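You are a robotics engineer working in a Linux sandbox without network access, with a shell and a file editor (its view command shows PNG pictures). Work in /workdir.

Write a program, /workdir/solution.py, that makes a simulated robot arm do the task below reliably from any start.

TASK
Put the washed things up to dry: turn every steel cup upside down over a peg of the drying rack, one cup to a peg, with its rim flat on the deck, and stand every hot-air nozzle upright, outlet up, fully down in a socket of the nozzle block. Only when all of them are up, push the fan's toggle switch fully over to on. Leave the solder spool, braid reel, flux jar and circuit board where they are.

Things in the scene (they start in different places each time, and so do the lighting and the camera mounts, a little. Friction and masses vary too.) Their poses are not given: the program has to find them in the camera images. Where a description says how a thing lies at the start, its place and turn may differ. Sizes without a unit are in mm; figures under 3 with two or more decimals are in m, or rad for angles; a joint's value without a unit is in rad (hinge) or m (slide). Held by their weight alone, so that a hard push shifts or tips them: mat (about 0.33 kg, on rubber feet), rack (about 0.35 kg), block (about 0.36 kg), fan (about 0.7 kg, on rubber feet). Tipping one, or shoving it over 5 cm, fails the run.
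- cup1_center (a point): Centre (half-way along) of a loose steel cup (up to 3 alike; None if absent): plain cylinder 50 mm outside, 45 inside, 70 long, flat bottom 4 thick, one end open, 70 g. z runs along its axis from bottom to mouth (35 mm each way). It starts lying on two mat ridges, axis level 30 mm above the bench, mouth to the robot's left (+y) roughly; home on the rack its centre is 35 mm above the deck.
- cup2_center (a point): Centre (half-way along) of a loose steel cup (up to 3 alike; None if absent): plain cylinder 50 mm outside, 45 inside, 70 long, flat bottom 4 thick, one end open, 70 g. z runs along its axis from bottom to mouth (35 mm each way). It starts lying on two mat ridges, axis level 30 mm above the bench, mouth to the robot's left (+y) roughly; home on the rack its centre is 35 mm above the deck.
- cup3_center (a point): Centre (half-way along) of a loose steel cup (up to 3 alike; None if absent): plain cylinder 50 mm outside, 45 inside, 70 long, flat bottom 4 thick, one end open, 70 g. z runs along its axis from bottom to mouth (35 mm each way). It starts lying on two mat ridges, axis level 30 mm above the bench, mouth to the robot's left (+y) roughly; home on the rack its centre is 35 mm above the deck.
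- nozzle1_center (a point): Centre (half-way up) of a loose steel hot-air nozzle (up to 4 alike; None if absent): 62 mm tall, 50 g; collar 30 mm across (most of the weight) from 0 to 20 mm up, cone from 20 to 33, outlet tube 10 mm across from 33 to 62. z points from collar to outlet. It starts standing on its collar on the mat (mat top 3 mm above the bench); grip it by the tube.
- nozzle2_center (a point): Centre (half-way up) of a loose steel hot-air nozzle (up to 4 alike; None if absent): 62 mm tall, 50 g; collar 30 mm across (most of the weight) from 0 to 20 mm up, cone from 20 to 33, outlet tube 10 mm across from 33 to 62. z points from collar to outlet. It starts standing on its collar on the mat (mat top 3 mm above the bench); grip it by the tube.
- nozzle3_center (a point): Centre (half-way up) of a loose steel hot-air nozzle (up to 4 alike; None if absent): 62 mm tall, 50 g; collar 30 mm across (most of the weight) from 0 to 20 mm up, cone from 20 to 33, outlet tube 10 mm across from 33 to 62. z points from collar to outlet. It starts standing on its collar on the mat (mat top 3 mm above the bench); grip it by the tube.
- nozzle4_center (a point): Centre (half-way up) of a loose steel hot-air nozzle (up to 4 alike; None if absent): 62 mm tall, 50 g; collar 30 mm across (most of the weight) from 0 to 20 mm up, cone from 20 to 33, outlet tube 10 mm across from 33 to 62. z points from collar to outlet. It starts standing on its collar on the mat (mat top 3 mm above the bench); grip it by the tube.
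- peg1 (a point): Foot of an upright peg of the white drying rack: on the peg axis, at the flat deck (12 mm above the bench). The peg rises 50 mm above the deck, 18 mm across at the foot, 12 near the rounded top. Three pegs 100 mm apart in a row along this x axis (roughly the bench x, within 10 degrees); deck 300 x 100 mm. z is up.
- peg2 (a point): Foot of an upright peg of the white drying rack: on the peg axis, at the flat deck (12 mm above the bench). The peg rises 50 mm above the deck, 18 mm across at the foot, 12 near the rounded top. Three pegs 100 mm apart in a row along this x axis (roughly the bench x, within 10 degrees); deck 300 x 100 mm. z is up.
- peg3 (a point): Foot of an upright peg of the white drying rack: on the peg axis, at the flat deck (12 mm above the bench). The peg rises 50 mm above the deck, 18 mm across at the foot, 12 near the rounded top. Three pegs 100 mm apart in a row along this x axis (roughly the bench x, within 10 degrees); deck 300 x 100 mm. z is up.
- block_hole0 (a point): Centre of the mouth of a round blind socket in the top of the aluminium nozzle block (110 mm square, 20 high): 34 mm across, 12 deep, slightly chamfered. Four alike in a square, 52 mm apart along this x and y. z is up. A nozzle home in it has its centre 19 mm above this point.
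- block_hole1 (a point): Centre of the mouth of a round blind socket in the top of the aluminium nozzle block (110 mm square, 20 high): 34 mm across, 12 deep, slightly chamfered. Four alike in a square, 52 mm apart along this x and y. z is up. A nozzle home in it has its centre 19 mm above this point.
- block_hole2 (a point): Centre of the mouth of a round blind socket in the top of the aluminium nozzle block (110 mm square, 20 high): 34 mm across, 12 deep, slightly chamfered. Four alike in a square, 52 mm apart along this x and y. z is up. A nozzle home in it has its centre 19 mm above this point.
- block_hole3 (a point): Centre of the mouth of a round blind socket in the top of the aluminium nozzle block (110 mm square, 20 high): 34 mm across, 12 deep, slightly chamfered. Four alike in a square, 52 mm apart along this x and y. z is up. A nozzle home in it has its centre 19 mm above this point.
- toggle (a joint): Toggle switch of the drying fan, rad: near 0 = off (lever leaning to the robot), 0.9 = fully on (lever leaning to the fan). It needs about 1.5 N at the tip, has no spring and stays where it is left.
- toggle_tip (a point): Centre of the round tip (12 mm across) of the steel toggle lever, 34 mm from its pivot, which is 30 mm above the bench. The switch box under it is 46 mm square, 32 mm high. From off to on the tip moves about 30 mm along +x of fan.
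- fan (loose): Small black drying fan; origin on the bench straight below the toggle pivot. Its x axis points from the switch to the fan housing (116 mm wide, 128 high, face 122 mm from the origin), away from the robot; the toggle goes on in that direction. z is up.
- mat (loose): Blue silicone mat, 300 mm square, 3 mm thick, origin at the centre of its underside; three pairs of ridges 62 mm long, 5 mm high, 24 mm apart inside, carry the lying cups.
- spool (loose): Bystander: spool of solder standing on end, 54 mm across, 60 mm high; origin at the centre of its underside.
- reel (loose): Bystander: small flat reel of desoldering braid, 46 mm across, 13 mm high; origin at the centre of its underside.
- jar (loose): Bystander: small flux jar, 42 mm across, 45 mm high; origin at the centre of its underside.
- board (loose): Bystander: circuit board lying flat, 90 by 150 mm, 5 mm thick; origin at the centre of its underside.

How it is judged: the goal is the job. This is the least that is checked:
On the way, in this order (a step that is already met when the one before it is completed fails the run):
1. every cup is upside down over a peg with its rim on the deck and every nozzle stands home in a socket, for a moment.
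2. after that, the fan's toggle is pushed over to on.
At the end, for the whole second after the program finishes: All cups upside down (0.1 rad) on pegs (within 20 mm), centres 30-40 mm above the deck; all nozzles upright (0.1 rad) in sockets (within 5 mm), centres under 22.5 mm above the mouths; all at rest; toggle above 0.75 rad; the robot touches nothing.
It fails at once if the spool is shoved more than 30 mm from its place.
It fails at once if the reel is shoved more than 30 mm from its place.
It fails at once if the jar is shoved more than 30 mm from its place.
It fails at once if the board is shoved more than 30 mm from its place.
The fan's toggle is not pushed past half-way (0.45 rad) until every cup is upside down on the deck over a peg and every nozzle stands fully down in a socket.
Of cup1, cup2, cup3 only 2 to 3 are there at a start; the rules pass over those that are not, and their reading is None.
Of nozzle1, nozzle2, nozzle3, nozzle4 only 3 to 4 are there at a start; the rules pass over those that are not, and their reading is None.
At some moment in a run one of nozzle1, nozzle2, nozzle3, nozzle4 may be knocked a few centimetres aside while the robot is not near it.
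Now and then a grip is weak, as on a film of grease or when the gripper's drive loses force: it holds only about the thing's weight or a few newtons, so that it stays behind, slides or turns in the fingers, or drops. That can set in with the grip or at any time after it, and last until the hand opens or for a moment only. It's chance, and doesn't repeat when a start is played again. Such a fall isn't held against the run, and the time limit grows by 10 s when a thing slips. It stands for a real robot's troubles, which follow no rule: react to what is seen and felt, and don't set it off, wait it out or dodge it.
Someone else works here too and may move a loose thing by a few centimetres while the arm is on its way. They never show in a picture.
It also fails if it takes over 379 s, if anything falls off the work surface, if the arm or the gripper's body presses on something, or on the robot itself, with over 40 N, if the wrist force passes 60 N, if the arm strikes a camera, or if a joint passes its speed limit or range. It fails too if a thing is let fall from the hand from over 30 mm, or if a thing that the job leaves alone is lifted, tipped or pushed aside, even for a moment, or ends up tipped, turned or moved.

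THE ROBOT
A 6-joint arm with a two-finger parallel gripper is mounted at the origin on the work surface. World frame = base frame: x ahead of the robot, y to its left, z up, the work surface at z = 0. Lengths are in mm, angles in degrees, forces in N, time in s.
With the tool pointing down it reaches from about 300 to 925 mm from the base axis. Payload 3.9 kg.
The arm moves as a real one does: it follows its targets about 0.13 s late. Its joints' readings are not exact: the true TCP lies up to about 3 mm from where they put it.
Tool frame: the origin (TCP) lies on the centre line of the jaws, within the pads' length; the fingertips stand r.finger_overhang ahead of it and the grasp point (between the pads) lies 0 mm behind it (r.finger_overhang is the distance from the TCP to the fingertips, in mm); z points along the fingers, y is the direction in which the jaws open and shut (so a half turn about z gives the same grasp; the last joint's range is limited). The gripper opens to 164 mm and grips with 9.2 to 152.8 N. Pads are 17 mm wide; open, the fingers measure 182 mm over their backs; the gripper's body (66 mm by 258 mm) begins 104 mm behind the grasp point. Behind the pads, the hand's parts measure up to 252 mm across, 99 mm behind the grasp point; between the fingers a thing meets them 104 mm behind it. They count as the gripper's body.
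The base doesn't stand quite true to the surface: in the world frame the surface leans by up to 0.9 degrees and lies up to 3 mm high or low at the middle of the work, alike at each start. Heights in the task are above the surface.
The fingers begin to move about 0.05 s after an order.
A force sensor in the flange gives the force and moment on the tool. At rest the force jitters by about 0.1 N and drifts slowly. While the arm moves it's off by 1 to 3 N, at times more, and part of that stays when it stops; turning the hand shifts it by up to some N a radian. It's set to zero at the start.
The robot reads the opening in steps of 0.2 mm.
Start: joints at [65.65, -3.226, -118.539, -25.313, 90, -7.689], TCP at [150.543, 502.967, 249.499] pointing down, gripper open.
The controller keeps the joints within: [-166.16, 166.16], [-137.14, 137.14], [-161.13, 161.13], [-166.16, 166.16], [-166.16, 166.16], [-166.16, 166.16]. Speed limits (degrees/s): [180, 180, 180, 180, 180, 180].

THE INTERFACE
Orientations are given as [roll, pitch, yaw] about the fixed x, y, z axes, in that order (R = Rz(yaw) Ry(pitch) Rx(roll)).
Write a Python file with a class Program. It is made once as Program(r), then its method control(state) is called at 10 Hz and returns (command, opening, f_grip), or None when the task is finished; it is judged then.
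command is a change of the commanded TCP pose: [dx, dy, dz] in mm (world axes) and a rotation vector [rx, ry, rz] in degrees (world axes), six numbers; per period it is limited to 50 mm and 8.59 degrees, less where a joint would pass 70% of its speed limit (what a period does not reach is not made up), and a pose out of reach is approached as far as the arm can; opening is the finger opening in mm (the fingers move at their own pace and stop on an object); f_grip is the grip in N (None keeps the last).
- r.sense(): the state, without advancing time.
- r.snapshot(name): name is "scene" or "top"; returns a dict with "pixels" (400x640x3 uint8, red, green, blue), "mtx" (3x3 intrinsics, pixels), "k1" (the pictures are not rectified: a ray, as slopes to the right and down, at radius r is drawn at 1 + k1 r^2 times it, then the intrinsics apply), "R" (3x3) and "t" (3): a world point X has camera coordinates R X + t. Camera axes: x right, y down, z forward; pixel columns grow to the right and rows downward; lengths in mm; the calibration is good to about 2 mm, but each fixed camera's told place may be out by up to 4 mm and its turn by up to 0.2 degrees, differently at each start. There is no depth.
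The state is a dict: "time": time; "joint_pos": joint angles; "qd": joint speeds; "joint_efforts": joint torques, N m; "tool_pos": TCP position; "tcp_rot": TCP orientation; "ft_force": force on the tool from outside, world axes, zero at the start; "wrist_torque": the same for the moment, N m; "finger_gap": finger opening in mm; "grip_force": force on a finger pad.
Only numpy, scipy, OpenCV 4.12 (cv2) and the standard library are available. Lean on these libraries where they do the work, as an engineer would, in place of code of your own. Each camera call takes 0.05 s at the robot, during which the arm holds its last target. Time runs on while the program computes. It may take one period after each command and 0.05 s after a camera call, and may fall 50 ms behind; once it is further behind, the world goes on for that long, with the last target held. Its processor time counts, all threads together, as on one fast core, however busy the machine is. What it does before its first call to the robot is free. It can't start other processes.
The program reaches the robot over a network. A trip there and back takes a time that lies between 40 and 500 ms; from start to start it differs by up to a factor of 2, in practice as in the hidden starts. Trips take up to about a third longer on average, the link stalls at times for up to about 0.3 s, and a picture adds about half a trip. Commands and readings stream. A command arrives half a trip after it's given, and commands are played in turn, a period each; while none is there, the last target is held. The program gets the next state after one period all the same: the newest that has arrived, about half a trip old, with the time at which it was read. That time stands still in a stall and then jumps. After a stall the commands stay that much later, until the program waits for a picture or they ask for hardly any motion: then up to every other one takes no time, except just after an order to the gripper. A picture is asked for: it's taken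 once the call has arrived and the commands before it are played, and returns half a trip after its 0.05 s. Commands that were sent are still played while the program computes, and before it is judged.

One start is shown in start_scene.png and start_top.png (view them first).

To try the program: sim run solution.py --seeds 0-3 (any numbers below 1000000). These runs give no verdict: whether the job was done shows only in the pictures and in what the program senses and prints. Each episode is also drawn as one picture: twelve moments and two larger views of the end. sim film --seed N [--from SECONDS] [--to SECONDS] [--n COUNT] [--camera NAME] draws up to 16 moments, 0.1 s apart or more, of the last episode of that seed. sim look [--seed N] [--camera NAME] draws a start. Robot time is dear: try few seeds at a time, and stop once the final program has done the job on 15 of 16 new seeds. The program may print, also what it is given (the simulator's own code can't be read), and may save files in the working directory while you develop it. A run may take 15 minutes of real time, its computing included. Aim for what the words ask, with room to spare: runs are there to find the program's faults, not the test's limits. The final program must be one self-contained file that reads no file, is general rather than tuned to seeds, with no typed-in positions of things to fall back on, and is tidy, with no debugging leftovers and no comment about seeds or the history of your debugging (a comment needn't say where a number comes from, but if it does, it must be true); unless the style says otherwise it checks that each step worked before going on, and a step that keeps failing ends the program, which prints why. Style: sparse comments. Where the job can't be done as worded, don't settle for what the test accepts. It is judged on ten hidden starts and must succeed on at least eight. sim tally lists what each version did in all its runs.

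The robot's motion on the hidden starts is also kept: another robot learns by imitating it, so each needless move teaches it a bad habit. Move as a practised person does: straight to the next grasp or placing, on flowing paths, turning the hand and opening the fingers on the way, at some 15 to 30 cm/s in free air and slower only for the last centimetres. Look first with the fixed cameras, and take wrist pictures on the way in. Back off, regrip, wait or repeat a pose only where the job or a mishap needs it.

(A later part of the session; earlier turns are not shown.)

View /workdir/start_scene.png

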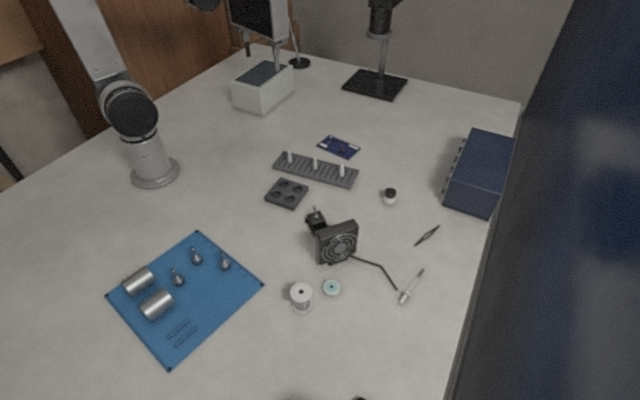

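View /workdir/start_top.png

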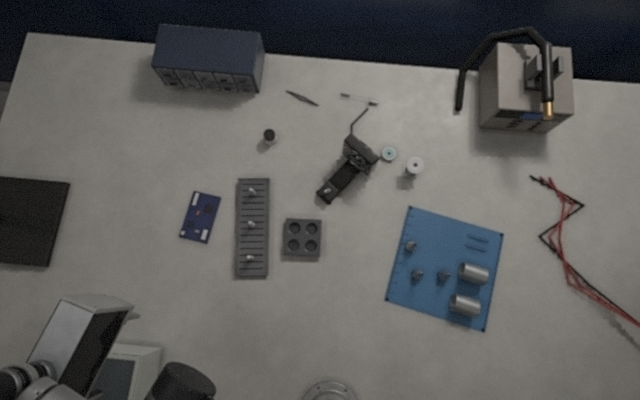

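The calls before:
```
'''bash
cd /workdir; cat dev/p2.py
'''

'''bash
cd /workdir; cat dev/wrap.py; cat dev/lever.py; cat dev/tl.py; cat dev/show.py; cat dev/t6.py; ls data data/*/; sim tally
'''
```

```text


# ---------------------------------------------------------------- the job

GRIP = 11.          # N: so light that a thing slides in the pads before the stiff arm can press hard
TOUCH, JAM = 3., 9.     # N
FLANGE = 246.       # from the TCP back to the force sensor
PRESENT = .3        # least score of a thing that is really there


@dataclass(eq=False)
class Thing:
    shape: Shape
    pose: np.ndarray
    start: np.ndarray
    slot: int = None        # its peg or socket, once it is there
    checked: bool = False   # seen in its slot
    strayed: bool = False   # has fallen, so that its pose is known less well
    doubt: bool = False     # a cup whose mouth may be at the other end
    tries: int = 0

    @property
    def cup(self):
        return self.shape is CUP

    @property
    def name(self):
        return 'cup' if self.cup else 'nozzle'

    @property
    def lying(self):
        return 45 < self.pose[4] < 135

    @property
    def width(self):
        return 50 if self.cup else 10

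    @property
    def opening(self):
        return self.width + (34 if self.strayed else 24)

    @property
    def top(self):
        return np.vstack(self.solids())[:, 2].max()

    def solids(self):
        return [placed(self.pose, s) for s in self.shape.solids]


@dataclass
class Plan:
    pick: np.ndarray
    place: np.ndarray
    goal: np.ndarray
    slot: int
    cost: float


def hand_points(gap):
    fine = np.r_[np.arange(11, -50, -10), -70, -100]
    return np.vstack([box((-8.5, 0, 8.5), (s * gap / 2, s * (gap / 2 + 9)), fine) for s in (-1, 1)]
                     + [box((-34, 34), np.linspace(-130, 130, 12), (-104, -140, -180, -246))])


def box_distance(points, corners):
    return np.linalg.norm(np.maximum(np.maximum(corners.min(0) - points, points - corners.max(0)), 0), axis=1)


def rod_distance(points, radius, low, high):
    return np.hypot((np.hypot(*points[:, :2].T) - radius).clip(0),
                    np.maximum(low - points[:, 2], points[:, 2] - high).clip(0))


def shifted(pose, by):
    return pose + np.r_[by, 0, 0]


def flipped(pose):
    return vec(*pose[:3], wrap(pose[3] + 180), 180 - pose[4])


class Program:
    def __init__(self, r):
        self.r = r
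        self.cameras, self.first, self.empty, self.fixtures, self.things = {}, {}, {}, {}, []
        self.load = None
        self.opening = 164.
        self.beside = 0.            # height of what stands between the open fingers
        self.aim = np.zeros(3)      # what touch has taught about the sockets' place
        self.sent = None
        self.steps = self.job()

    def control(self, state):
        self.state = state
        if self.sent is None:
            self.take_over()
        try:
            next(self.steps)
        except StopIteration:
            return None
        except Stop as why:
            print('Stopped:', why)
            return None
        R, p = tool_for(joints_for(self.pose) - JOINT_ERROR)
        command = np.r_[p - self.sent[1], Rotation.from_matrix(R @ self.sent[0].T).as_rotvec(degrees=True)]
        self.sent = R, p
        return command, self.opening, GRIP

    def note(self, *a):
        pass

    def dev_hover(self, n='top'):
        pass

    # ---- the arm

    def hand(self):
        return true_hand(self.state['joint_pos'])

    def take_over(self):
        self.sent = rot('xyz', *self.state['tcp_rot']), np.array(self.state['tool_pos'])
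        R, p = self.hand()
        yaw = azimuth(R[:, 1]) + 90
        self.pose = unwound(vec(*p, yaw, np.degrees(np.arctan2(-R[:, 2] @ heading(yaw), -R[2, 2]))))

    def wrench(self):
        return np.r_[self.state['ft_force'] @ BENCH_R, 1000 * self.state['wrist_torque'] @ BENCH_R]

    def hold(self, periods, until=lambda: False):
        for _ in range(periods):
            if until():
                return True
            yield
        return until()

    def mean_wrench(self, periods):
        total = 0
        for _ in range(periods):
            yield
            total = total + self.wrench()
        return total / periods

    def arrived(self):
        return np.linalg.norm(self.hand()[1] - self.pose[:3]) < .8

    def follow(self, path, speed=SPEED, until=lambda: False):
        """Runs along a path; brakes and returns True as soon as until() holds."""
        poses = timed(np.asarray(path), speed)
        for i in range(1, len(poses)):
            if until():
                if dist(poses[i], self.pose) > 4:
                    for share in .6, .9:
                        self.pose = poses[i - 1] + share * (poses[i] - poses[i - 1])
                        yield
                return True
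            self.pose = poses[i]
            yield
        return False

    def travel(self, goal, clear, level, below=11, until=lambda: False):
        """Arches over to the goal, high enough for the hand and its load to pass the fan's housing."""
        fan = self.fixtures['fan']
        points = np.vstack([hand_points(max(self.opening, 50)), box((-30, 30), (-30, 30), [below])])
        for level in np.arange(level, level + 100, 15):
            sweep = np.vstack([points @ hand_frame(p).T + p[:3]
                               for p in np.linspace(raised(self.pose, level), raised(goal, level), 20)])
            if box_distance((sweep - fan[:3]) @ frame(fan), FAN.solids[2]).min() > 18:
                break
        return (yield from self.follow(arch(self.pose, goal, clear, level), until=until))

    def approach(self, goal, opening):
        """Lifts the empty fingers clear, and sets them on the way to the goal."""
        clear, self.beside = self.beside + 17, 0.

        def on_the_way():
            if self.pose[2] >= clear:
                self.opening = opening

        near = dist(goal, self.pose) < 110
        yield from self.travel(goal, clear, max(clear + (5 if near else 25), 100 if near else 118), until=on_the_way)
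        self.opening = opening

    # ---- seeing

    def look(self, name):
        shot = self.r.snapshot(name)
        self.state = self.r.sense()
        camera = self.cameras.setdefault(name, Camera(shot))
        q, hand = self.state['joint_pos'], self.hand()
        view = View(camera, shot['pixels'], camera.robot_mask(q, hand, self.state['finger_gap']))
        view.name = name
        if self.things:
            if np.abs(self.state['qd']).max() < .6:
                self.calibrate(view)
            self.learn_background(view)
        return view

    def calibrate(self, view):
        """Corrects the cameras from a picture of the hand at rest, and with them all that they have placed."""
        top = self.cameras['top']
        poses = [*self.fixtures.values(), *self.at_first.values(), *(t.pose for t in self.things)]
        pixels = [top.project(p[:3]) for p in poses]
        self.calibration.use_hand(view, self.state['joint_pos'], self.hand())
        self.note('calib', view.name, top.ground(pixels[2], 0) - poses[2][:3])
        for pose, pixel, at in zip(poses, pixels, [p[2] for p in poses]):
            pose[:3] = top.ground(pixel, at)

    def steady(self, thing):
        """With the first thing of a kind the hand comes fully to rest, to calibrate on."""
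        first = not any(t.cup == thing.cup and t.slot is not None for t in self.things if t is not thing)
        yield from self.hold(3 if first or STEADY else 0)
        return first

    def survey(self):
        views = [self.look('top'), self.look('scene')]
        self.calibration = Calibration([v.camera for v in views])
        rough = find_fixtures(views[0])
        mat = fit(views[:1], MAT, rough['mat'], 8, 4).pose
        mat = self.calibration.use_mat(views, [mat, fit(views[1:], MAT, mat, 16).pose])
        block = fit(views[:1], BLOCK, rough['block'], 10, 8).pose
        self.calibration.use_block([block, fit(views[1:], BLOCK, block, 6).pose])
        self.fixtures = {'mat': mat}
        for name in 'rack', 'block', 'fan':
            self.fixtures[name] = fit(views, FIXTURES[name], rough[name], 10, 6).pose
        self.things = [Thing(shape, pose, pose.copy()) for shape, pose in things_on_mat(views[0], mat)]
        cups = sum(t.cup for t in self.things)
        if not (2 <= cups <= 3 and 3 <= len(self.things) - cups <= 4):
            raise Stop(f'I see {cups} cups and {len(self.things) - cups} nozzles')
        for view in views:
            self.first[view.name] = first = copy.copy(view)
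            first.hidden = view.hidden | view.camera.mask([s for t in self.things for s in t.solids()], 2)
            self.empty[view.name] = copy.copy(first)
        self.at_first = {name: pose.copy() for name, pose in self.fixtures.items()}

    def learn_background(self, view):
        """Fills in the parts of the picture of the empty scene that were hidden or have gone stale."""
        old = self.empty[view.name]
        fill = old.hidden > (view.hidden | view.camera.mask([s for t in self.things for s in t.solids()], 4))
        if fill.sum() > 50:
            old.grey, old.blue = np.where(fill, view.grey, old.grey), np.where(fill, view.blue, old.blue)
            old.slopes, old.hidden = np.where(fill[..., None], view.slopes, old.slopes), old.hidden & ~fill

    def news(self, view, but):
        known = [s for t in self.things if t not in but for s in t.solids()]
        return changes(view, self.empty[view.name], self.fixtures['mat'], known)

    def in_sight(self, name, thing):
        camera = self.cameras[name]
        hidden = camera.robot_mask(joints_for(self.pose), (hand_frame(self.pose), self.pose[:3]), self.opening)
        return unhidden(hidden, outline(camera, thing.shape, thing.pose)[0]).mean()

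    def check_fixture(self, name, view):
        """Follows a fixture, and what is on it; returns True if it has been moved by much."""
        pose, first = self.fixtures[name], self.first[view.name]
        hidden = view.hidden | view.camera.mask([s for t in self.things for s in t.solids()], 2)
        seek = lambda *where: track(first, self.at_first[name], view, hidden, where[0], FIXTURES[name].solids[0], *where[1:])
        found = seek(pose, 6, (0,))
        self.note('fixture', name, view.name, found.score, found.seen, found.pose - pose)
        if found.score < .8 or dist(found.pose, pose) > 3:
            found = seek(seek(pose, 60, range(-15, 16, 3)).pose, 6, np.arange(-2, 2.1, .5))
            self.note('fixture again', found.score, found.seen, found.pose - pose)
        if found.score < .45 or found.seen < .4 or dist(found.pose, pose) < 1:
            return False
        moved = self.fixtures[name] = found.pose
        for thing in self.things:
            if self.support(thing.pose, {name: pose}) and thing is not self.load:
                thing.pose = vec(*placed(moved, (thing.pose[:3] - pose[:3]) @ frame(pose)),
                                 thing.pose[3] + moved[3] - pose[3], thing.pose[4])
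        if dist(moved, pose) < 3:
            return False
        print(f'The {name} has been moved.')
        for old in self.empty.values():
            old.hidden = old.hidden | old.camera.mask([placed(p, s) for p in (pose, moved)
                                                       for s in [*FIXTURES[name].solids, *FIXTURES[name].posts]], 4)
        return True

    def support(self, pose, fixtures=None):
        """Height of the surface under a place."""
        for name, at in (fixtures or self.fixtures).items():
            slab = FIXTURES[name].solids[0]
            if box_distance([raised(pose, 2)[:3] - at[:3]] @ frame(at), slab)[0] < 1e-6:
                return slab[:, 2].max()
        return 0.

    def on_mat(self, thing):
        mat = self.fixtures['mat']
        return np.abs((thing.pose[:3] - mat[:3]) @ frame(mat))[:2].max() < 130

    def sharpen(self, thing, top):
        """Places a thing on the mat by its colour, which is more exact than by its edges."""
        if not self.on_mat(thing):
            return False
        shape = thing.shape if thing.cup or thing.lying else NOZZLE_SHOULDER
        steel = steel_share(top, self.fixtures['mat'])
        found = fit_steel(top, steel, shape, thing.pose, (-8, -4, 0, 4, 8) if thing.strayed and thing.lying else (0,))
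        self.note('sharpen', thing.name, found.score, found.seen, found.pose - thing.pose)
        if found.score < (.09 if thing.cup else .04) or found.seen < .7 or dist(found.pose, thing.pose) > 9:
            return False
        thing.pose = found.pose
        return True

    def confirm(self, thing):
        """Looks whether the thing still lies where it did."""
        sight = {name: self.in_sight(name, thing) for name in self.cameras}
        view = self.look('top' if sight['top'] > min(sight['scene'], .95) else 'scene')
        if view.name == 'top' and self.on_mat(thing):
            return self.sharpen(thing, view), view
        found = fit([self.news(view, [thing])], thing.shape, thing.pose, 12)
        self.note('confirm', view.name, thing.name, found.score, found.seen, found.pose - thing.pose)
        return found.score > PRESENT and dist(found.pose, thing.pose) < 8, view

    def resting_poses(self, thing, at):
        floor = self.support(at)
        if thing.cup:
            yield vec(*at[:2], floor + 35, 0, 180), (0,)
            yield vec(*at[:2], floor + 25, 0, 90), range(0, 180, 15)
        else:
            yield vec(*at[:2], floor + 31, 0, 0), (0,)
            yield vec(*at[:2], floor + 15, 0, 90), range(0, 360, 20)

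    def find(self, thing, views):
        """Searches the pictures for a thing that has been knocked or has fallen."""
        before = thing.pose
        for name in self.fixtures:
            self.check_fixture(name, views[0])
        if dist(thing.pose, before) > 3 and self.sharpen(thing, views[0]):
            return True
        new = [self.news(v, [thing]) for v in views]
        size, z = (5, 30) if thing.cup else (2.5, 22)
        total = count = 0
        for view in new:
            free = (1 - view.hidden).astype(np.float32)
            strange, X = plan_view(view.camera, cv2.GaussianBlur(view.strange * free, (0, 0), size), z, 5)
            total, count = total + strange, count + plan_view(view.camera, free, z, 5)[0]
        weight = total / (count + .5) / (1 + (np.linalg.norm(X - thing.pose[:3], axis=-1) / 450) ** 2)
        peaks = weight == maximum_filter(weight, 9)
        fits = []
        for at in X[peaks][np.argsort(-weight[peaks])[:3]]:
            for pose, turns in self.resting_poses(thing, at):
                rough = search(new, thing.shape, pose, grid(21, 3.5), turns).pose
                rough[2] += self.support(rough) - self.support(at)
                fits.append(fit(new, thing.shape, rough, 4, 9 if pose[4] == 90 else 0, 3))
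        slots = self.free_slots(thing)
        homes = [search(new, thing.shape, pose, grid(10 if thing.cup else 2, 1)) for _, pose in slots]
        best, i = max(fits, key=lambda f: f.score), np.argmax([f.score for f in homes])
        self.note('find', thing.name, [(round(float(f.score), 2), round(float(f.seen), 2), f.pose) for f in sorted(fits, key=lambda f: -f.score)[:3]], homes[i].score)
< truncated lines 347-497 >
...       if room > 1 and (best is None or plan.cost < best.cost):
                    best = plan
        return best

    def plan(self, thing, goals):
        """The easiest way to take the thing to one of the goals, given as (slot, pose)."""
        plans = []
        for pick, pitch in self.grasps(thing):
            room = self.clearance(pick, thing)
            # An upright hand hides least with its broad side to the scene camera.
            askew = 0 if pick[4] else abs(wrap(pick[3] - azimuth(self.cameras['scene'].at - pick[:3]), 180))
            if room > 0:
                for plan in self.placings(pick, pitch, (thing.pose[:3] - pick[:3]) @ hand_frame(pick), goals):
                    plan.cost += .3 * abs(pick[3] - self.pose[3]) + 25 * max(10 - room, 0) + askew
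                    plans.append(plan)
        return self.easiest(thing, plans)

    def plan_transfer(self, thing):
        free = self.free_slots(thing)
        if not thing.cup:
            # Far sockets first: they hide none of the others from the scene camera.
            free.sort(key=lambda f: -dist(f[1], self.cameras['scene'].at))
            return next(filter(None, (self.plan(thing, [f]) for f in free)), None)
        return self.plan(thing, free) or self.plan(thing, self.rests(thing))

    # ---- handling

    def holding(self, thing):
        return self.state['finger_gap'] > .7 * thing.width

    def hover(self, thing, pick):
        return shifted(raised(pick, max(thing.top, 66) + 23), heading(pick[3]) * pick[4] * .7)

    def grip(self, thing, pick):
        rest = self.wrench()
        path = bend(self.pose, raised(pick, self.pose[2] - (0 if thing.strayed else 15)), raised(pick, thing.top + 8))
        self.beside = thing.top
        if thing.strayed or dist(self.pose, pick) > 40:
            bumped = lambda: self.wrench()[2] - rest[2] > 2 * TOUCH
            pace = lambda P: np.where(P[:, 2] > thing.top + 16, 130, 25)
            above = raised(pick, thing.top + 16)
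            if (yield from self.follow([*bend(self.pose, raised(pick, self.pose[2]), above), pick], pace, bumped)):
                return False
        else:
            yield from self.follow(bend(self.pose, raised(pick, self.pose[2] - 10), pick), 130)
        self.opening = 0.
        yield from self.hold(4)
        yield from self.hold(14, lambda: self.state['finger_gap'] < thing.width + 1.5 and self.state['grip_force'] > .5
                             or not self.holding(thing))
        self.note('grip', self.state['finger_gap'], self.state['grip_force'])
        return abs(self.state['finger_gap'] - thing.width) < 3

    def lower(self, thing, home, creep_from, speed, rest):
        """Goes down until the thing touches; returns how far above home it did, or None."""
        heights = []

        def touched():
            # A nozzle is let slide down the socket's chamfer.
            chamfer = not thing.cup and 3 < self.hand()[1][2] - home[2] < 13
            if self.wrench()[2] - rest[2] > (JAM if chamfer else TOUCH):
                heights.append(self.hand()[1][2] - home[2])
            return bool(heights) or not self.holding(thing)

        def pace(P):
            return np.select([P[:, 2] > home[2] + creep_from, P[:, 2] > home[2] + 1], [100, speed], 8)

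        path = bend(self.pose, raised(home, self.pose[2]), raised(home, self.pose[2] - min(3 * dist(home, self.pose), 8)))
        yield from self.follow([*path, shifted(home, -7 * UP)], pace, touched)
        yield from self.hold(8, lambda: touched() or self.arrived())
        self.note('touch', thing.name, heights[:1], home, self.wrench() - rest)
        return heights[0] if heights else None

    def contact_side(self, rest, height):
        """Where, seen from above the TCP, the load touches a level surface at that height."""
        yield from self.hold(3)
        w = (yield from self.mean_wrench(3)) - rest
        moment = w[3:] - np.cross(FLANGE * hand_frame(self.pose)[:, 2] + (height - self.pose[2]) * UP, w[:3])
        self.note('rim', w, vec(-moment[1], moment[0], 0) / max(w[2], 1))
        return vec(-moment[1], moment[0], 0) / w[2] if w[2] > JAM else None

    def seat_nozzle(self, thing, home, goal):
        """Lowers a nozzle into its socket, stepping off the socket's edge if it lands on that."""
        rest, slid = self.wrench(), 0
        for attempt in range(5):
            above = yield from self.lower(thing, home, 16, 7 if attempt else 13, rest)
            if above is None or above < 6 or not self.holding(thing):
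                return above is not None and self.holding(thing)
            side = yield from self.contact_side(rest, 20)
            if side is None:
                continue
            give = max(home[2] + above - self.hand()[1][2], 0)
            slid += give
            if slid > 9:
                break
            side -= (goal - home)[:3] * (1, 1, 0) if home[4] else 0
            step = -3.2 * side / max(np.linalg.norm(side), 1)
            self.aim += step / 2
            home = shifted(home, step - give * UP)
            lifted = raised(self.pose, self.hand()[1][2] + 2.5)
            yield from self.follow([self.pose, lifted, shifted(lifted, step)], 25)
            yield from self.hold(8, lambda: self.wrench()[2] - rest[2] < 1.5)
        return False

    def meets_peg(self, home):
        """Feels whether a cup's lower end is its closed one."""
        rest = self.wrench()
        path = [self.pose, shifted(home, 58 * UP), shifted(home, 38 * UP)]
        return (yield from self.follow(path, 15, lambda: self.wrench()[2] - rest[2] > TOUCH))

    def correct_for_slip(self, thing, view, home):
        """The hand pose that brings a held cup home, if the cup has slid or turned in the pads."""
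        plane = np.array([heading(home[3]), UP])
        pose = vec(*thing.pose[:3], home[3], 180)

        def seek(views):
            as_gripped = search(views, CUP, pose, grid(6, 2, plane))
            best = max((search(views, CUP, pose + vec(0, 0, 0, 0, turn), grid(24, 3, plane))
                        for turn in range(-45, 46, 15)), key=lambda f: f.score)
            self.note('held', as_gripped.score, best.score, best.seen, best.pose - pose)
            return best if best.score > as_gripped.score + .1 else None

        views = [self.news(view, [thing])]
        if not seek(views) or not (best := seek(views + [self.news(self.look('top'), [thing])])):
            return home
        print('A cup has moved in the fingers.')
        place = home + vec(0, 0, 0, 0, np.clip(home[4] + 180 - best.pose[4], -60, 60) - home[4])
        goal = self.slots(thing)[thing.slot]
        place[:3] = goal[:3] - hand_frame(place) @ ((best.pose[:3] - self.pose[:3]) @ hand_frame(self.pose))
        return place if reachable(place) else home

    def let_go(self, thing):
        self.opening, self.load = thing.opening, None
        yield from self.hold(3)
        self.beside = thing.top

    def carry(self, thing, plan, height):
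        """Takes the held thing to that height above its goal; returns False if it slips out on the way."""
        start, over = self.pose, shifted(plan.place, height * UP)
        clear = max(start[2] + 5, min(start[2] + 52, 115))

        def slipping():
            weak = self.state['grip_force'] < .6 * GRIP and dist(self.pose, start) < 5 and self.pose[2] > start[2] + 15
            return weak or not self.holding(thing)

        if (yield from self.travel(over, clear, 140, 56, slipping)):
            yield from self.follow([self.pose, raised(self.pose, max(self.pose[2], clear))], 150)
            yield from self.hold(8, lambda: not self.holding(thing) or self.arrived())
            if self.holding(thing):
                yield from self.travel(over, clear, 140, 56, lambda: not self.holding(thing))
        if self.holding(thing):
            self.load, thing.pose = thing, shifted(plan.goal, height * UP)
        elif dist(self.pose, start) < 130 and dist(thing.pose, start) < 40:
            print(f'A {thing.name} has stayed behind.')
            self.opening, self.beside = thing.opening, 0
        else:
            yield from self.dropped(thing)
        return self.holding(thing) and self.load is thing

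    def dropped(self, thing):
        print(f'A {thing.name} has fallen.')
        self.opening, self.beside, self.load = thing.opening, 0, None
        thing.pose, thing.slot, thing.doubt = vec(*self.pose[:3], *thing.pose[3:]), None, thing.cup
        yield from self.hold(10)
        yield from self.recover(thing)

    def transfer(self, thing):
        """One try at taking a thing to its slot. Whatever happens, the thing's pose is known afterwards."""
        plan = self.plan_transfer(thing)
        if plan is None:
            raise Stop(f'a {thing.name} lies where the hand cannot take it')
        self.note('plan', thing.name, plan.pick, plan.place, plan.slot)
        yield from self.approach(self.hover(thing, plan.pick), thing.opening)
        before = thing.pose.copy()
        yield from self.steady(thing)
        there, view = self.confirm(thing)
        self.dev_hover('top' if view.name == 'scene' else 'scene')
        if not there:
            print(f'A {thing.name} is not where it was.')
            yield from self.recover(thing, [view])
            return
        self.check_placed(view)
        pick = shifted(plan.pick, thing.pose[:3] - before[:3])
        pick[3] += thing.pose[3] - before[3]
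        if not (yield from self.grip(thing, pick)):
            print(f'The grip on a {thing.name} has failed.')
            yield from self.let_go(thing)
        elif (yield from self.carry(thing, plan, 64 if thing.cup else 34)):
            yield from (self.lay_down if plan.slot is None else self.put_up)(thing, plan)

    def put_up(self, thing, plan):
        thing.slot = plan.slot
        first = yield from self.steady(thing)
        view = self.look('scene')
        if first and thing.cup:
            self.look('top')
        self.dev_hover()
        if not self.holding(thing):
            yield from self.dropped(thing)
            return
        self.check_fixture('rack' if thing.cup else 'block', view)
        goal = self.slots(thing)[plan.slot]
        home = shifted(plan.place, goal[:3] - plan.goal[:3])
        if thing.cup:
            home = self.correct_for_slip(thing, view, home)
            if abs(home[4] - self.pose[4]) > 1:
                yield from self.follow([self.pose, shifted(home, 64 * UP)], 100)
            above = 50 if thing.doubt and (yield from self.meets_peg(home)) else (
                yield from self.lower(thing, home, 6, 18, self.wrench()))
            if above is not None and above > 35 and self.holding(thing):
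                yield from self.turn_back(thing, home, goal)
                return
            felt = above is not None and above < 12
        else:
            felt = yield from self.seat_nozzle(thing, shifted(home, self.aim), goal)
        thing.pose, thing.checked, thing.strayed, thing.doubt = goal, False, False, False
        yield from self.let_go(thing)
        if not felt:
            print(f'A {thing.name} was not felt to reach its place.')
            yield from self.approach(raised(self.pose, thing.top + 60), self.opening)
            thing.slot = None
            yield from self.recover(thing)

    def lay_down(self, thing, plan):
        yield from self.hold(8, self.arrived)
        yield from self.lower(thing, plan.place, 10, 18, self.wrench())
        thing.pose, thing.strayed = plan.goal, False
        yield from self.let_go(thing)

    def turn_back(self, thing, home, goal):
        """Lays a cup that would not go over its peg on the mat, to take it afresh."""
        print('A cup does not go over its peg.')
        held = (goal[:3] - home[:3]) @ hand_frame(home)
        plan = self.easiest(thing, self.placings(home, 0 if thing.doubt else 180, held, self.rests(thing)))
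        if plan is None:
            raise Stop('there is nowhere to lay a cup down')
        thing.slot, thing.doubt, self.load = None, not thing.doubt, None
        if (yield from self.carry(thing, plan, 70)):
            yield from self.lay_down(thing, plan)

    def toggle_stroke(self, side, beyond=0.):
        """Hand poses from before the lever to on. The fingers' edges lean with the lever and bear on its ball."""
        fan, poses = self.fixtures['fan'], []
        for angle in np.r_[np.linspace(-.75, .45, 16), .45]:
            lean, swing = np.interp(angle, (-.45, .45), (0, .42)), max(angle, -.45)
            x = 34 * np.sin(swing) + 40 * (angle - swing) - 14.5 * np.cos(lean) + 3 * np.sin(lean)
            z = 30 + 34 * np.cos(swing) + 14.5 * np.sin(lean) + 3 * np.cos(lean) + 5 * min(swing, 0)
            poses.append(vec(*placed(fan, (x, 0, z)), fan[3] + 90 - 90 * side, side * np.degrees(lean)))
        poses[-1] = shifted(poses[-1], beyond * heading(fan[3]))
        return [p + unwound(poses[0]) - poses[0] for p in poses]

    def switch_on(self):
        """Returns False, with the switch untouched, if a thing turns out not to be up."""
        sides = [s for s in (1, -1) if all(map(reachable, self.toggle_stroke(s)[::4]))]
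        if not sides:
            raise Stop('the toggle is out of reach')
        side = min(sides, key=lambda s: abs(self.toggle_stroke(s)[0][3] - self.pose[3]))
        hover = lambda: raised(self.toggle_stroke(side)[0], 92)
        yield from self.approach(hover(), 0)
        view = self.look('scene')
        self.check_fixture('fan', view)
        if not (yield from self.all_up(view)):
            return False
        if dist(self.pose, hover()) > 8:
            yield from self.approach(hover(), 0)
        stroke = self.toggle_stroke(side, 7)
        fan = self.fixtures['fan']
        rest = self.wrench()

        def log():
            self.note('push', (self.hand()[1] - fan[:3]) @ frame(fan), (self.wrench() - rest)[:3] @ frame(fan), (self.wrench() - rest)[3:] @ frame(fan))

        yield from self.follow([*bend(self.pose, stroke[0], stroke[2]), *stroke[3:]], lambda P: np.where(P[:, 2] > 78, 80, 20), log)
        yield from self.hold(6, log)
        back = shifted(self.pose, -14 * heading(fan[3]))
        yield from self.follow(bend(self.pose, back, vec(*back[:2], 125, back[3], 0)), 120)
        yield from self.hold(3)
        self.look('top'), self.check_fixture('fan', self.look('scene'))
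        return True

    def job(self):
        self.survey()
        switched = False
        while not switched:
            while todo := [t for t in self.things if t.slot is None]:
                thing = min(todo, key=lambda t: (t.tries == 0, not t.cup, dist(t.pose, self.pose)))
                thing.tries += 1
                if thing.tries > 8:
                    raise Stop(f'a {thing.name} cannot be put up')
                yield from self.transfer(thing)
            switched = yield from self.switch_on()
```

```text

import pickle as _pk, time as _tm
np.set_printoptions(precision=2,suppress=True,linewidth=200)
_P=Program
class _R:
    def __init__(s,r,o): s.r=r; s.o=o
    def sense(s): return s.r.sense()
    def snapshot(s,n):
        x=s.r.snapshot(n); o=s.o
        o.pics.append(dict(name=n,shot=x,state=s.r.sense(),pose=getattr(o,'pose',None),things=[(t.name,t.pose.copy(),t.slot) for t in o.things],fix={k:v.copy() for k,v in o.fixtures.items()},err=o.calibration.error.copy() if hasattr(o,'calibration') else None))
        return x
class Program(_P):
    def __init__(s,r):
        s.pics=[];s.log=[];s.notes=[];s.slow=[]; super().__init__(_R(r,s))
    def note(s,*a):
        s.notes.append((s.state['time'],)+a)
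        if a[0] not in ('push','plan','grip'): print('%.1f'%s.state['time'],*[round(float(x),2) if isinstance(x,(float,np.floating)) else x for x in a])
    def dev_hover(s,n='top'):
        if EXTRA: s.r.snapshot(n)
    def save(s):
        f='/workdir/data/r_%d.pkl'%(1000*abs(s.pics[0]['shot']['t'][0])); print(f,'slow',s.slow)
        _pk.dump(dict(pics=s.pics,log=s.log,notes=s.notes),open(f,'wb'))
    def control(s,st):
        t=_tm.process_time()
        try: c=super().control(st)
        except Exception:
            import traceback; print(traceback.format_exc()); c=None
        t=_tm.process_time()-t
        if t>.13: s.slow.append((round(st['time'],1),round(t,2)))
        s.log.append((st,s.pose.copy(),s.opening,0))
        if c is None: s.save()
        return c
import sys,pickle,glob
exec(open('dev/p1.py').read())
rows=[]
for f in sys.argv[1:]:
    d=pickle.load(open(f,'rb')); P=[p for p in d['pics'] if p['name']=='scene']; T=[]
    for p in (P[0],P[-1]):
        c=Camera(p['shot']); c.correct(P[-1]['err'][6:]); v=View(c,p['shot']['pixels'],np.zeros((400,640),np.uint8))
        fan=P[-1]['fix']['fan']; fan=fit([v],FAN,fan,22).pose
        xx,zz=np.meshgrid(np.arange(-45,45,.2),np.arange(85,0,-.2))
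        u=c.project(placed(fan,np.stack([xx,xx*0,zz],-1))).astype(np.float32)
        im=cv2.convertScaleAbs(cv2.remap(p['shot']['pixels'][:,:,::-1],u[...,0],u[...,1],2),alpha=1.6)
        for a in (-.45,0,.45): cv2.circle(im,(int((34*np.sin(a)+45)*5),int((55-34*np.cos(a))*5)),30,(0,0,255))
        cv2.circle(im,(225,275),3,(0,0,255)); T.append(im)
    rows.append(np.vstack(T))
cv2.imwrite('pics/a.png',np.hstack(rows))
import sys,pickle,numpy as np
np.set_printoptions(precision=1,suppress=True,linewidth=200)
d=pickle.load(open(sys.argv[1],'rb'))
for st,p,o,g in d['log']:
    if float(sys.argv[2])<=st['time']<=float(sys.argv[3]): print('%.2f'%st['time'],p,st['tool_pos'],st['ft_force'],(st['wrist_torque']*1000).round(),'%.1f %.1f'%(st['finger_gap'],st['grip_force']),o,g)
import sys,pickle; sys.path.insert(0,'dev')
exec(open('dev/p1.py').read())
d=pickle.load(open(sys.argv[1],'rb')); idx=eval(sys.argv[2]); Z=float(sys.argv[3]) if len(sys.argv)>3 else 1.6
T=[]
for i in idx:
    if i>=len(d['pics']): break
    p=d['pics'][i]; c=Camera(p['shot']); st=p['state']
    if p['err'] is not None: c.correct(p['err'].reshape(2,6)[int(p['name']=='scene')])
    hand=BENCH_R.T@rot('xyz',*st['tcp_rot']),(st['tool_pos']-BENCH_T)@BENCH_R
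    m=c.robot_mask(st['joint_pos'],hand,st['finger_gap'])
    u0=c.project(vec(520,0,40))-vec(320,200)/Z
    im=cv2.convertScaleAbs(cv2.warpAffine(p['shot']['pixels'][:,:,::-1],np.array([[Z,0,-Z*u0[0]],[0,Z,-Z*u0[1]]]),(640,400),flags=2),alpha=1.4)
    for k in cv2.findContours(m,cv2.RETR_LIST,1)[0]: cv2.polylines(im,[np.int32((k-u0)*Z)],True,(0,255,0))
    for n,q,s in p['things']:
        for u in outline(c,CUP if n=='cup' else NOZZLE,q)[0][::2]: cv2.circle(im,np.int32((u-u0)*Z+.5),0,(0,0,255))
    cv2.putText(im,'%d t=%.1f'%(i,st['time']),(5,20),0,.6,(0,255,255),2); T.append(im)
while len(T)%3: T.append(im*0)
cv2.imwrite('pics/a.png',np.vstack([np.hstack(T[j:j+3]) for j in range(0,len(T),3)]))
import sys,pickle,glob
exec(open('dev/p1.py').read()); exec(open('dev/p2.py').read())
np.set_printoptions(precision=2,suppress=True,linewidth=200)
def replay(d):
    P=d['pics']; cams={p['name']:Camera(p['shot']) for p in P[:2]}
    mk=lambda p:View(cams[p['name']],p['shot']['pixels'],cams[p['name']].robot_mask(p['state']['joint_pos'],true_hand(p['state']['joint_pos']),p['state']['finger_gap']))
    V=[mk(p) for p in P[:2]]; C=Calibration([v.camera for v in V]); f=find_fixtures(V[0]); a=fit(V[:1],MAT,f['mat'],8,4).pose; C.use_mat(V,[a,fit(V[1:],MAT,a,16).pose])
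    b=fit(V[:1],BLOCK,f['block'],10,8).pose; C.use_block([b,fit(V[1:],BLOCK,b,6).pose])
    for p in P[2:]:
        if abs(p['state']['qd']).max()<.6: C.use_hand(mk(p),p['state']['joint_pos'],true_hand(p['state']['joint_pos']))
    return V,mk,fit(V[:1],MAT,a,8,2).pose
yy,xx=np.mgrid[:400,:640]
def cen(v,g,p,thr,rad,h):
    u=v.camera.project(vec(*p[:2],21))
    for _ in range(4):
        w=np.maximum(g-thr,0)*(rad-np.hypot(xx-u[0],yy-u[1])).clip(0,1); u=vec((w*xx).sum(),(w*yy).sum())/w.sum()
    return v.camera.ground(u,h)[:2]
def ests(v,mat,p):
    st=steel_share(v,mat); on=st[1]; L=[]
    for b in v.blue,v.blueness():
        level=cv2.morphologyEx(cv2.GaussianBlur(b,(0,0),1)*on,cv2.MORPH_CLOSE,np.ones((31,31),np.uint8)); L.append((1-b/np.maximum(level,.05)).clip(0,1)*on)
    return [fit_steel(v,st,NOZZLE_SHOULDER,p).pose[:2],cen(v,st[0],p,.1,7.5,21),cen(v,st[0],p,.25,7.5,21),cen(v,st[0],p,0,9,21),cen(v,L[0],p,.2,7.5,21),cen(v,L[1],p,.1,7.5,21)]
E=[];PX=[]
for f in glob.glob('data/exp/*'):
    d=pickle.load(open(f,'rb')); V,mk,mat=replay(d); N=[q for n,q,s in d['pics'][6]['things'] if n=='nozzle']
    v2=mk(d['pics'][10]); T=[n[0] for n in d['notes'] if n[1]=='grip']
    for q,t in zip(N,T):
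        R,p=true_hand([l[0] for l in d['log'] if l[0]['time']>=t][1]['joint_pos']); a=np.array(ests(V[0],mat,q)); b=np.array(ests(v2,mat,q)); dd=np.median(b-a,0)
        if np.hypot(*dd)>9: continue
        true=p[:2]-R[:2,0]*(dd@R[:2,0])/2-R[:2,1]*(dd@R[:2,1]); E.append(true-a); r=V[0].camera.at-q[:3]; PX.append(-r[:2]/r[2]); print(PX[-1],(true-a).ravel())
E=np.array(E);print('mean',E.mean(0).ravel(),'\nsd  ',E.std(0).ravel())
L=[];TUBE=Shape([turned((3,5),(31,5))],spacing=.6)
for f in glob.glob('data/old*/r_*'):
    d=pickle.load(open(f,'rb')); V,mk,mat=replay(d)
    for s,q in things_on_mat(V[0],mat):
        if s is NOZZLE:
            c=fit(V[1:],NOZZLE,q,4).pose; lat=heading(azimuth(V[1].camera.at-q[:3])+90)[:2]; r=V[0].camera.at-q[:3]
            L.append(np.r_[(c[:2]-np.array(ests(V[0],mat,q)))@lat,-r[:2]@lat/r[2]])
L=np.array(L); print(len(L),L.mean(0),L.std(0))
for j in range(6): w=np.polyfit(L[:,6],L[:,j],1); print(w,(L[:,j]-np.polyval(w,L[:,6])).std())
data:
e_0.pkl
exp
old
old2
s0.pkl
s1.pkl
s10.pkl
s11.pkl
s12.pkl
s13.pkl
s14.pkl
s15.pkl
s16.pkl
s17.pkl
s18.pkl
s19.pkl
s2.pkl
s3.pkl
s4.pkl
s5.pkl
s6.pkl
s7.pkl
s8.pkl
s9.pkl

data/exp/:
r_28766.pkl
r_49896.pkl

data/old/:
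r_101550.pkl
r_123578.pkl
r_127092.pkl
r_33501.pkl
r_40095.pkl
r_79029.pkl

data/old2/:
r_114888.pkl
r_28766.pkl
r_49896.pkl
r_98645.pkl
version 1, dev/grab.py: 2 runs, on seeds 0-1; peak wrist force 0 N, highest fall 0 mm, largest shift of a thing to be left alone 0 mm
version 2, dev/explore.py: 1 runs, on seeds 0; peak wrist force 3 N, highest fall 0 mm, largest shift of a thing to be left alone 0 mm
version 3, dev/grab.py: 20 runs, on seeds 0-19; peak wrist force 0 N, highest fall 0 mm, largest shift of a thing to be left alone 0 mm
version 4, dev/touch.py: 1 runs, on seeds 0; peak wrist force 61 N, highest fall 0 mm, largest shift of a thing to be left alone 0 mm
version 5, dev/run.py: 1 runs, on seeds 0; peak wrist force 24 N, highest fall 0 mm, largest shift of a thing to be left alone 0 mm
version 6, dev/run.py: 2 runs, on seeds 0-1; peak wrist force 24 N, highest fall 2 mm, largest shift of a thing to be left alone 1 mm
version 7, dev/run.py: 2 runs, on seeds 2-3; peak wrist force 25 N, highest fall 0 mm, largest shift of a thing to be left alone 2 mm
version 8, dev/run.py: 4 runs, on seeds 2-5; peak wrist force 25 N, highest fall 0 mm, largest shift of a thing to be left alone 2 mm
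version 9, dev/run.py: 4 runs, on seeds 6-9; peak wrist force 24 N, highest fall 0 mm, largest shift of a thing to be left alone 1 mm
version 10, dev/run.py: 2 runs, on seeds 6-7; peak wrist force 23 N, highest fall 0 mm, largest shift of a thing to be left alone 0 mm
The program as it stands hasn't run.
```

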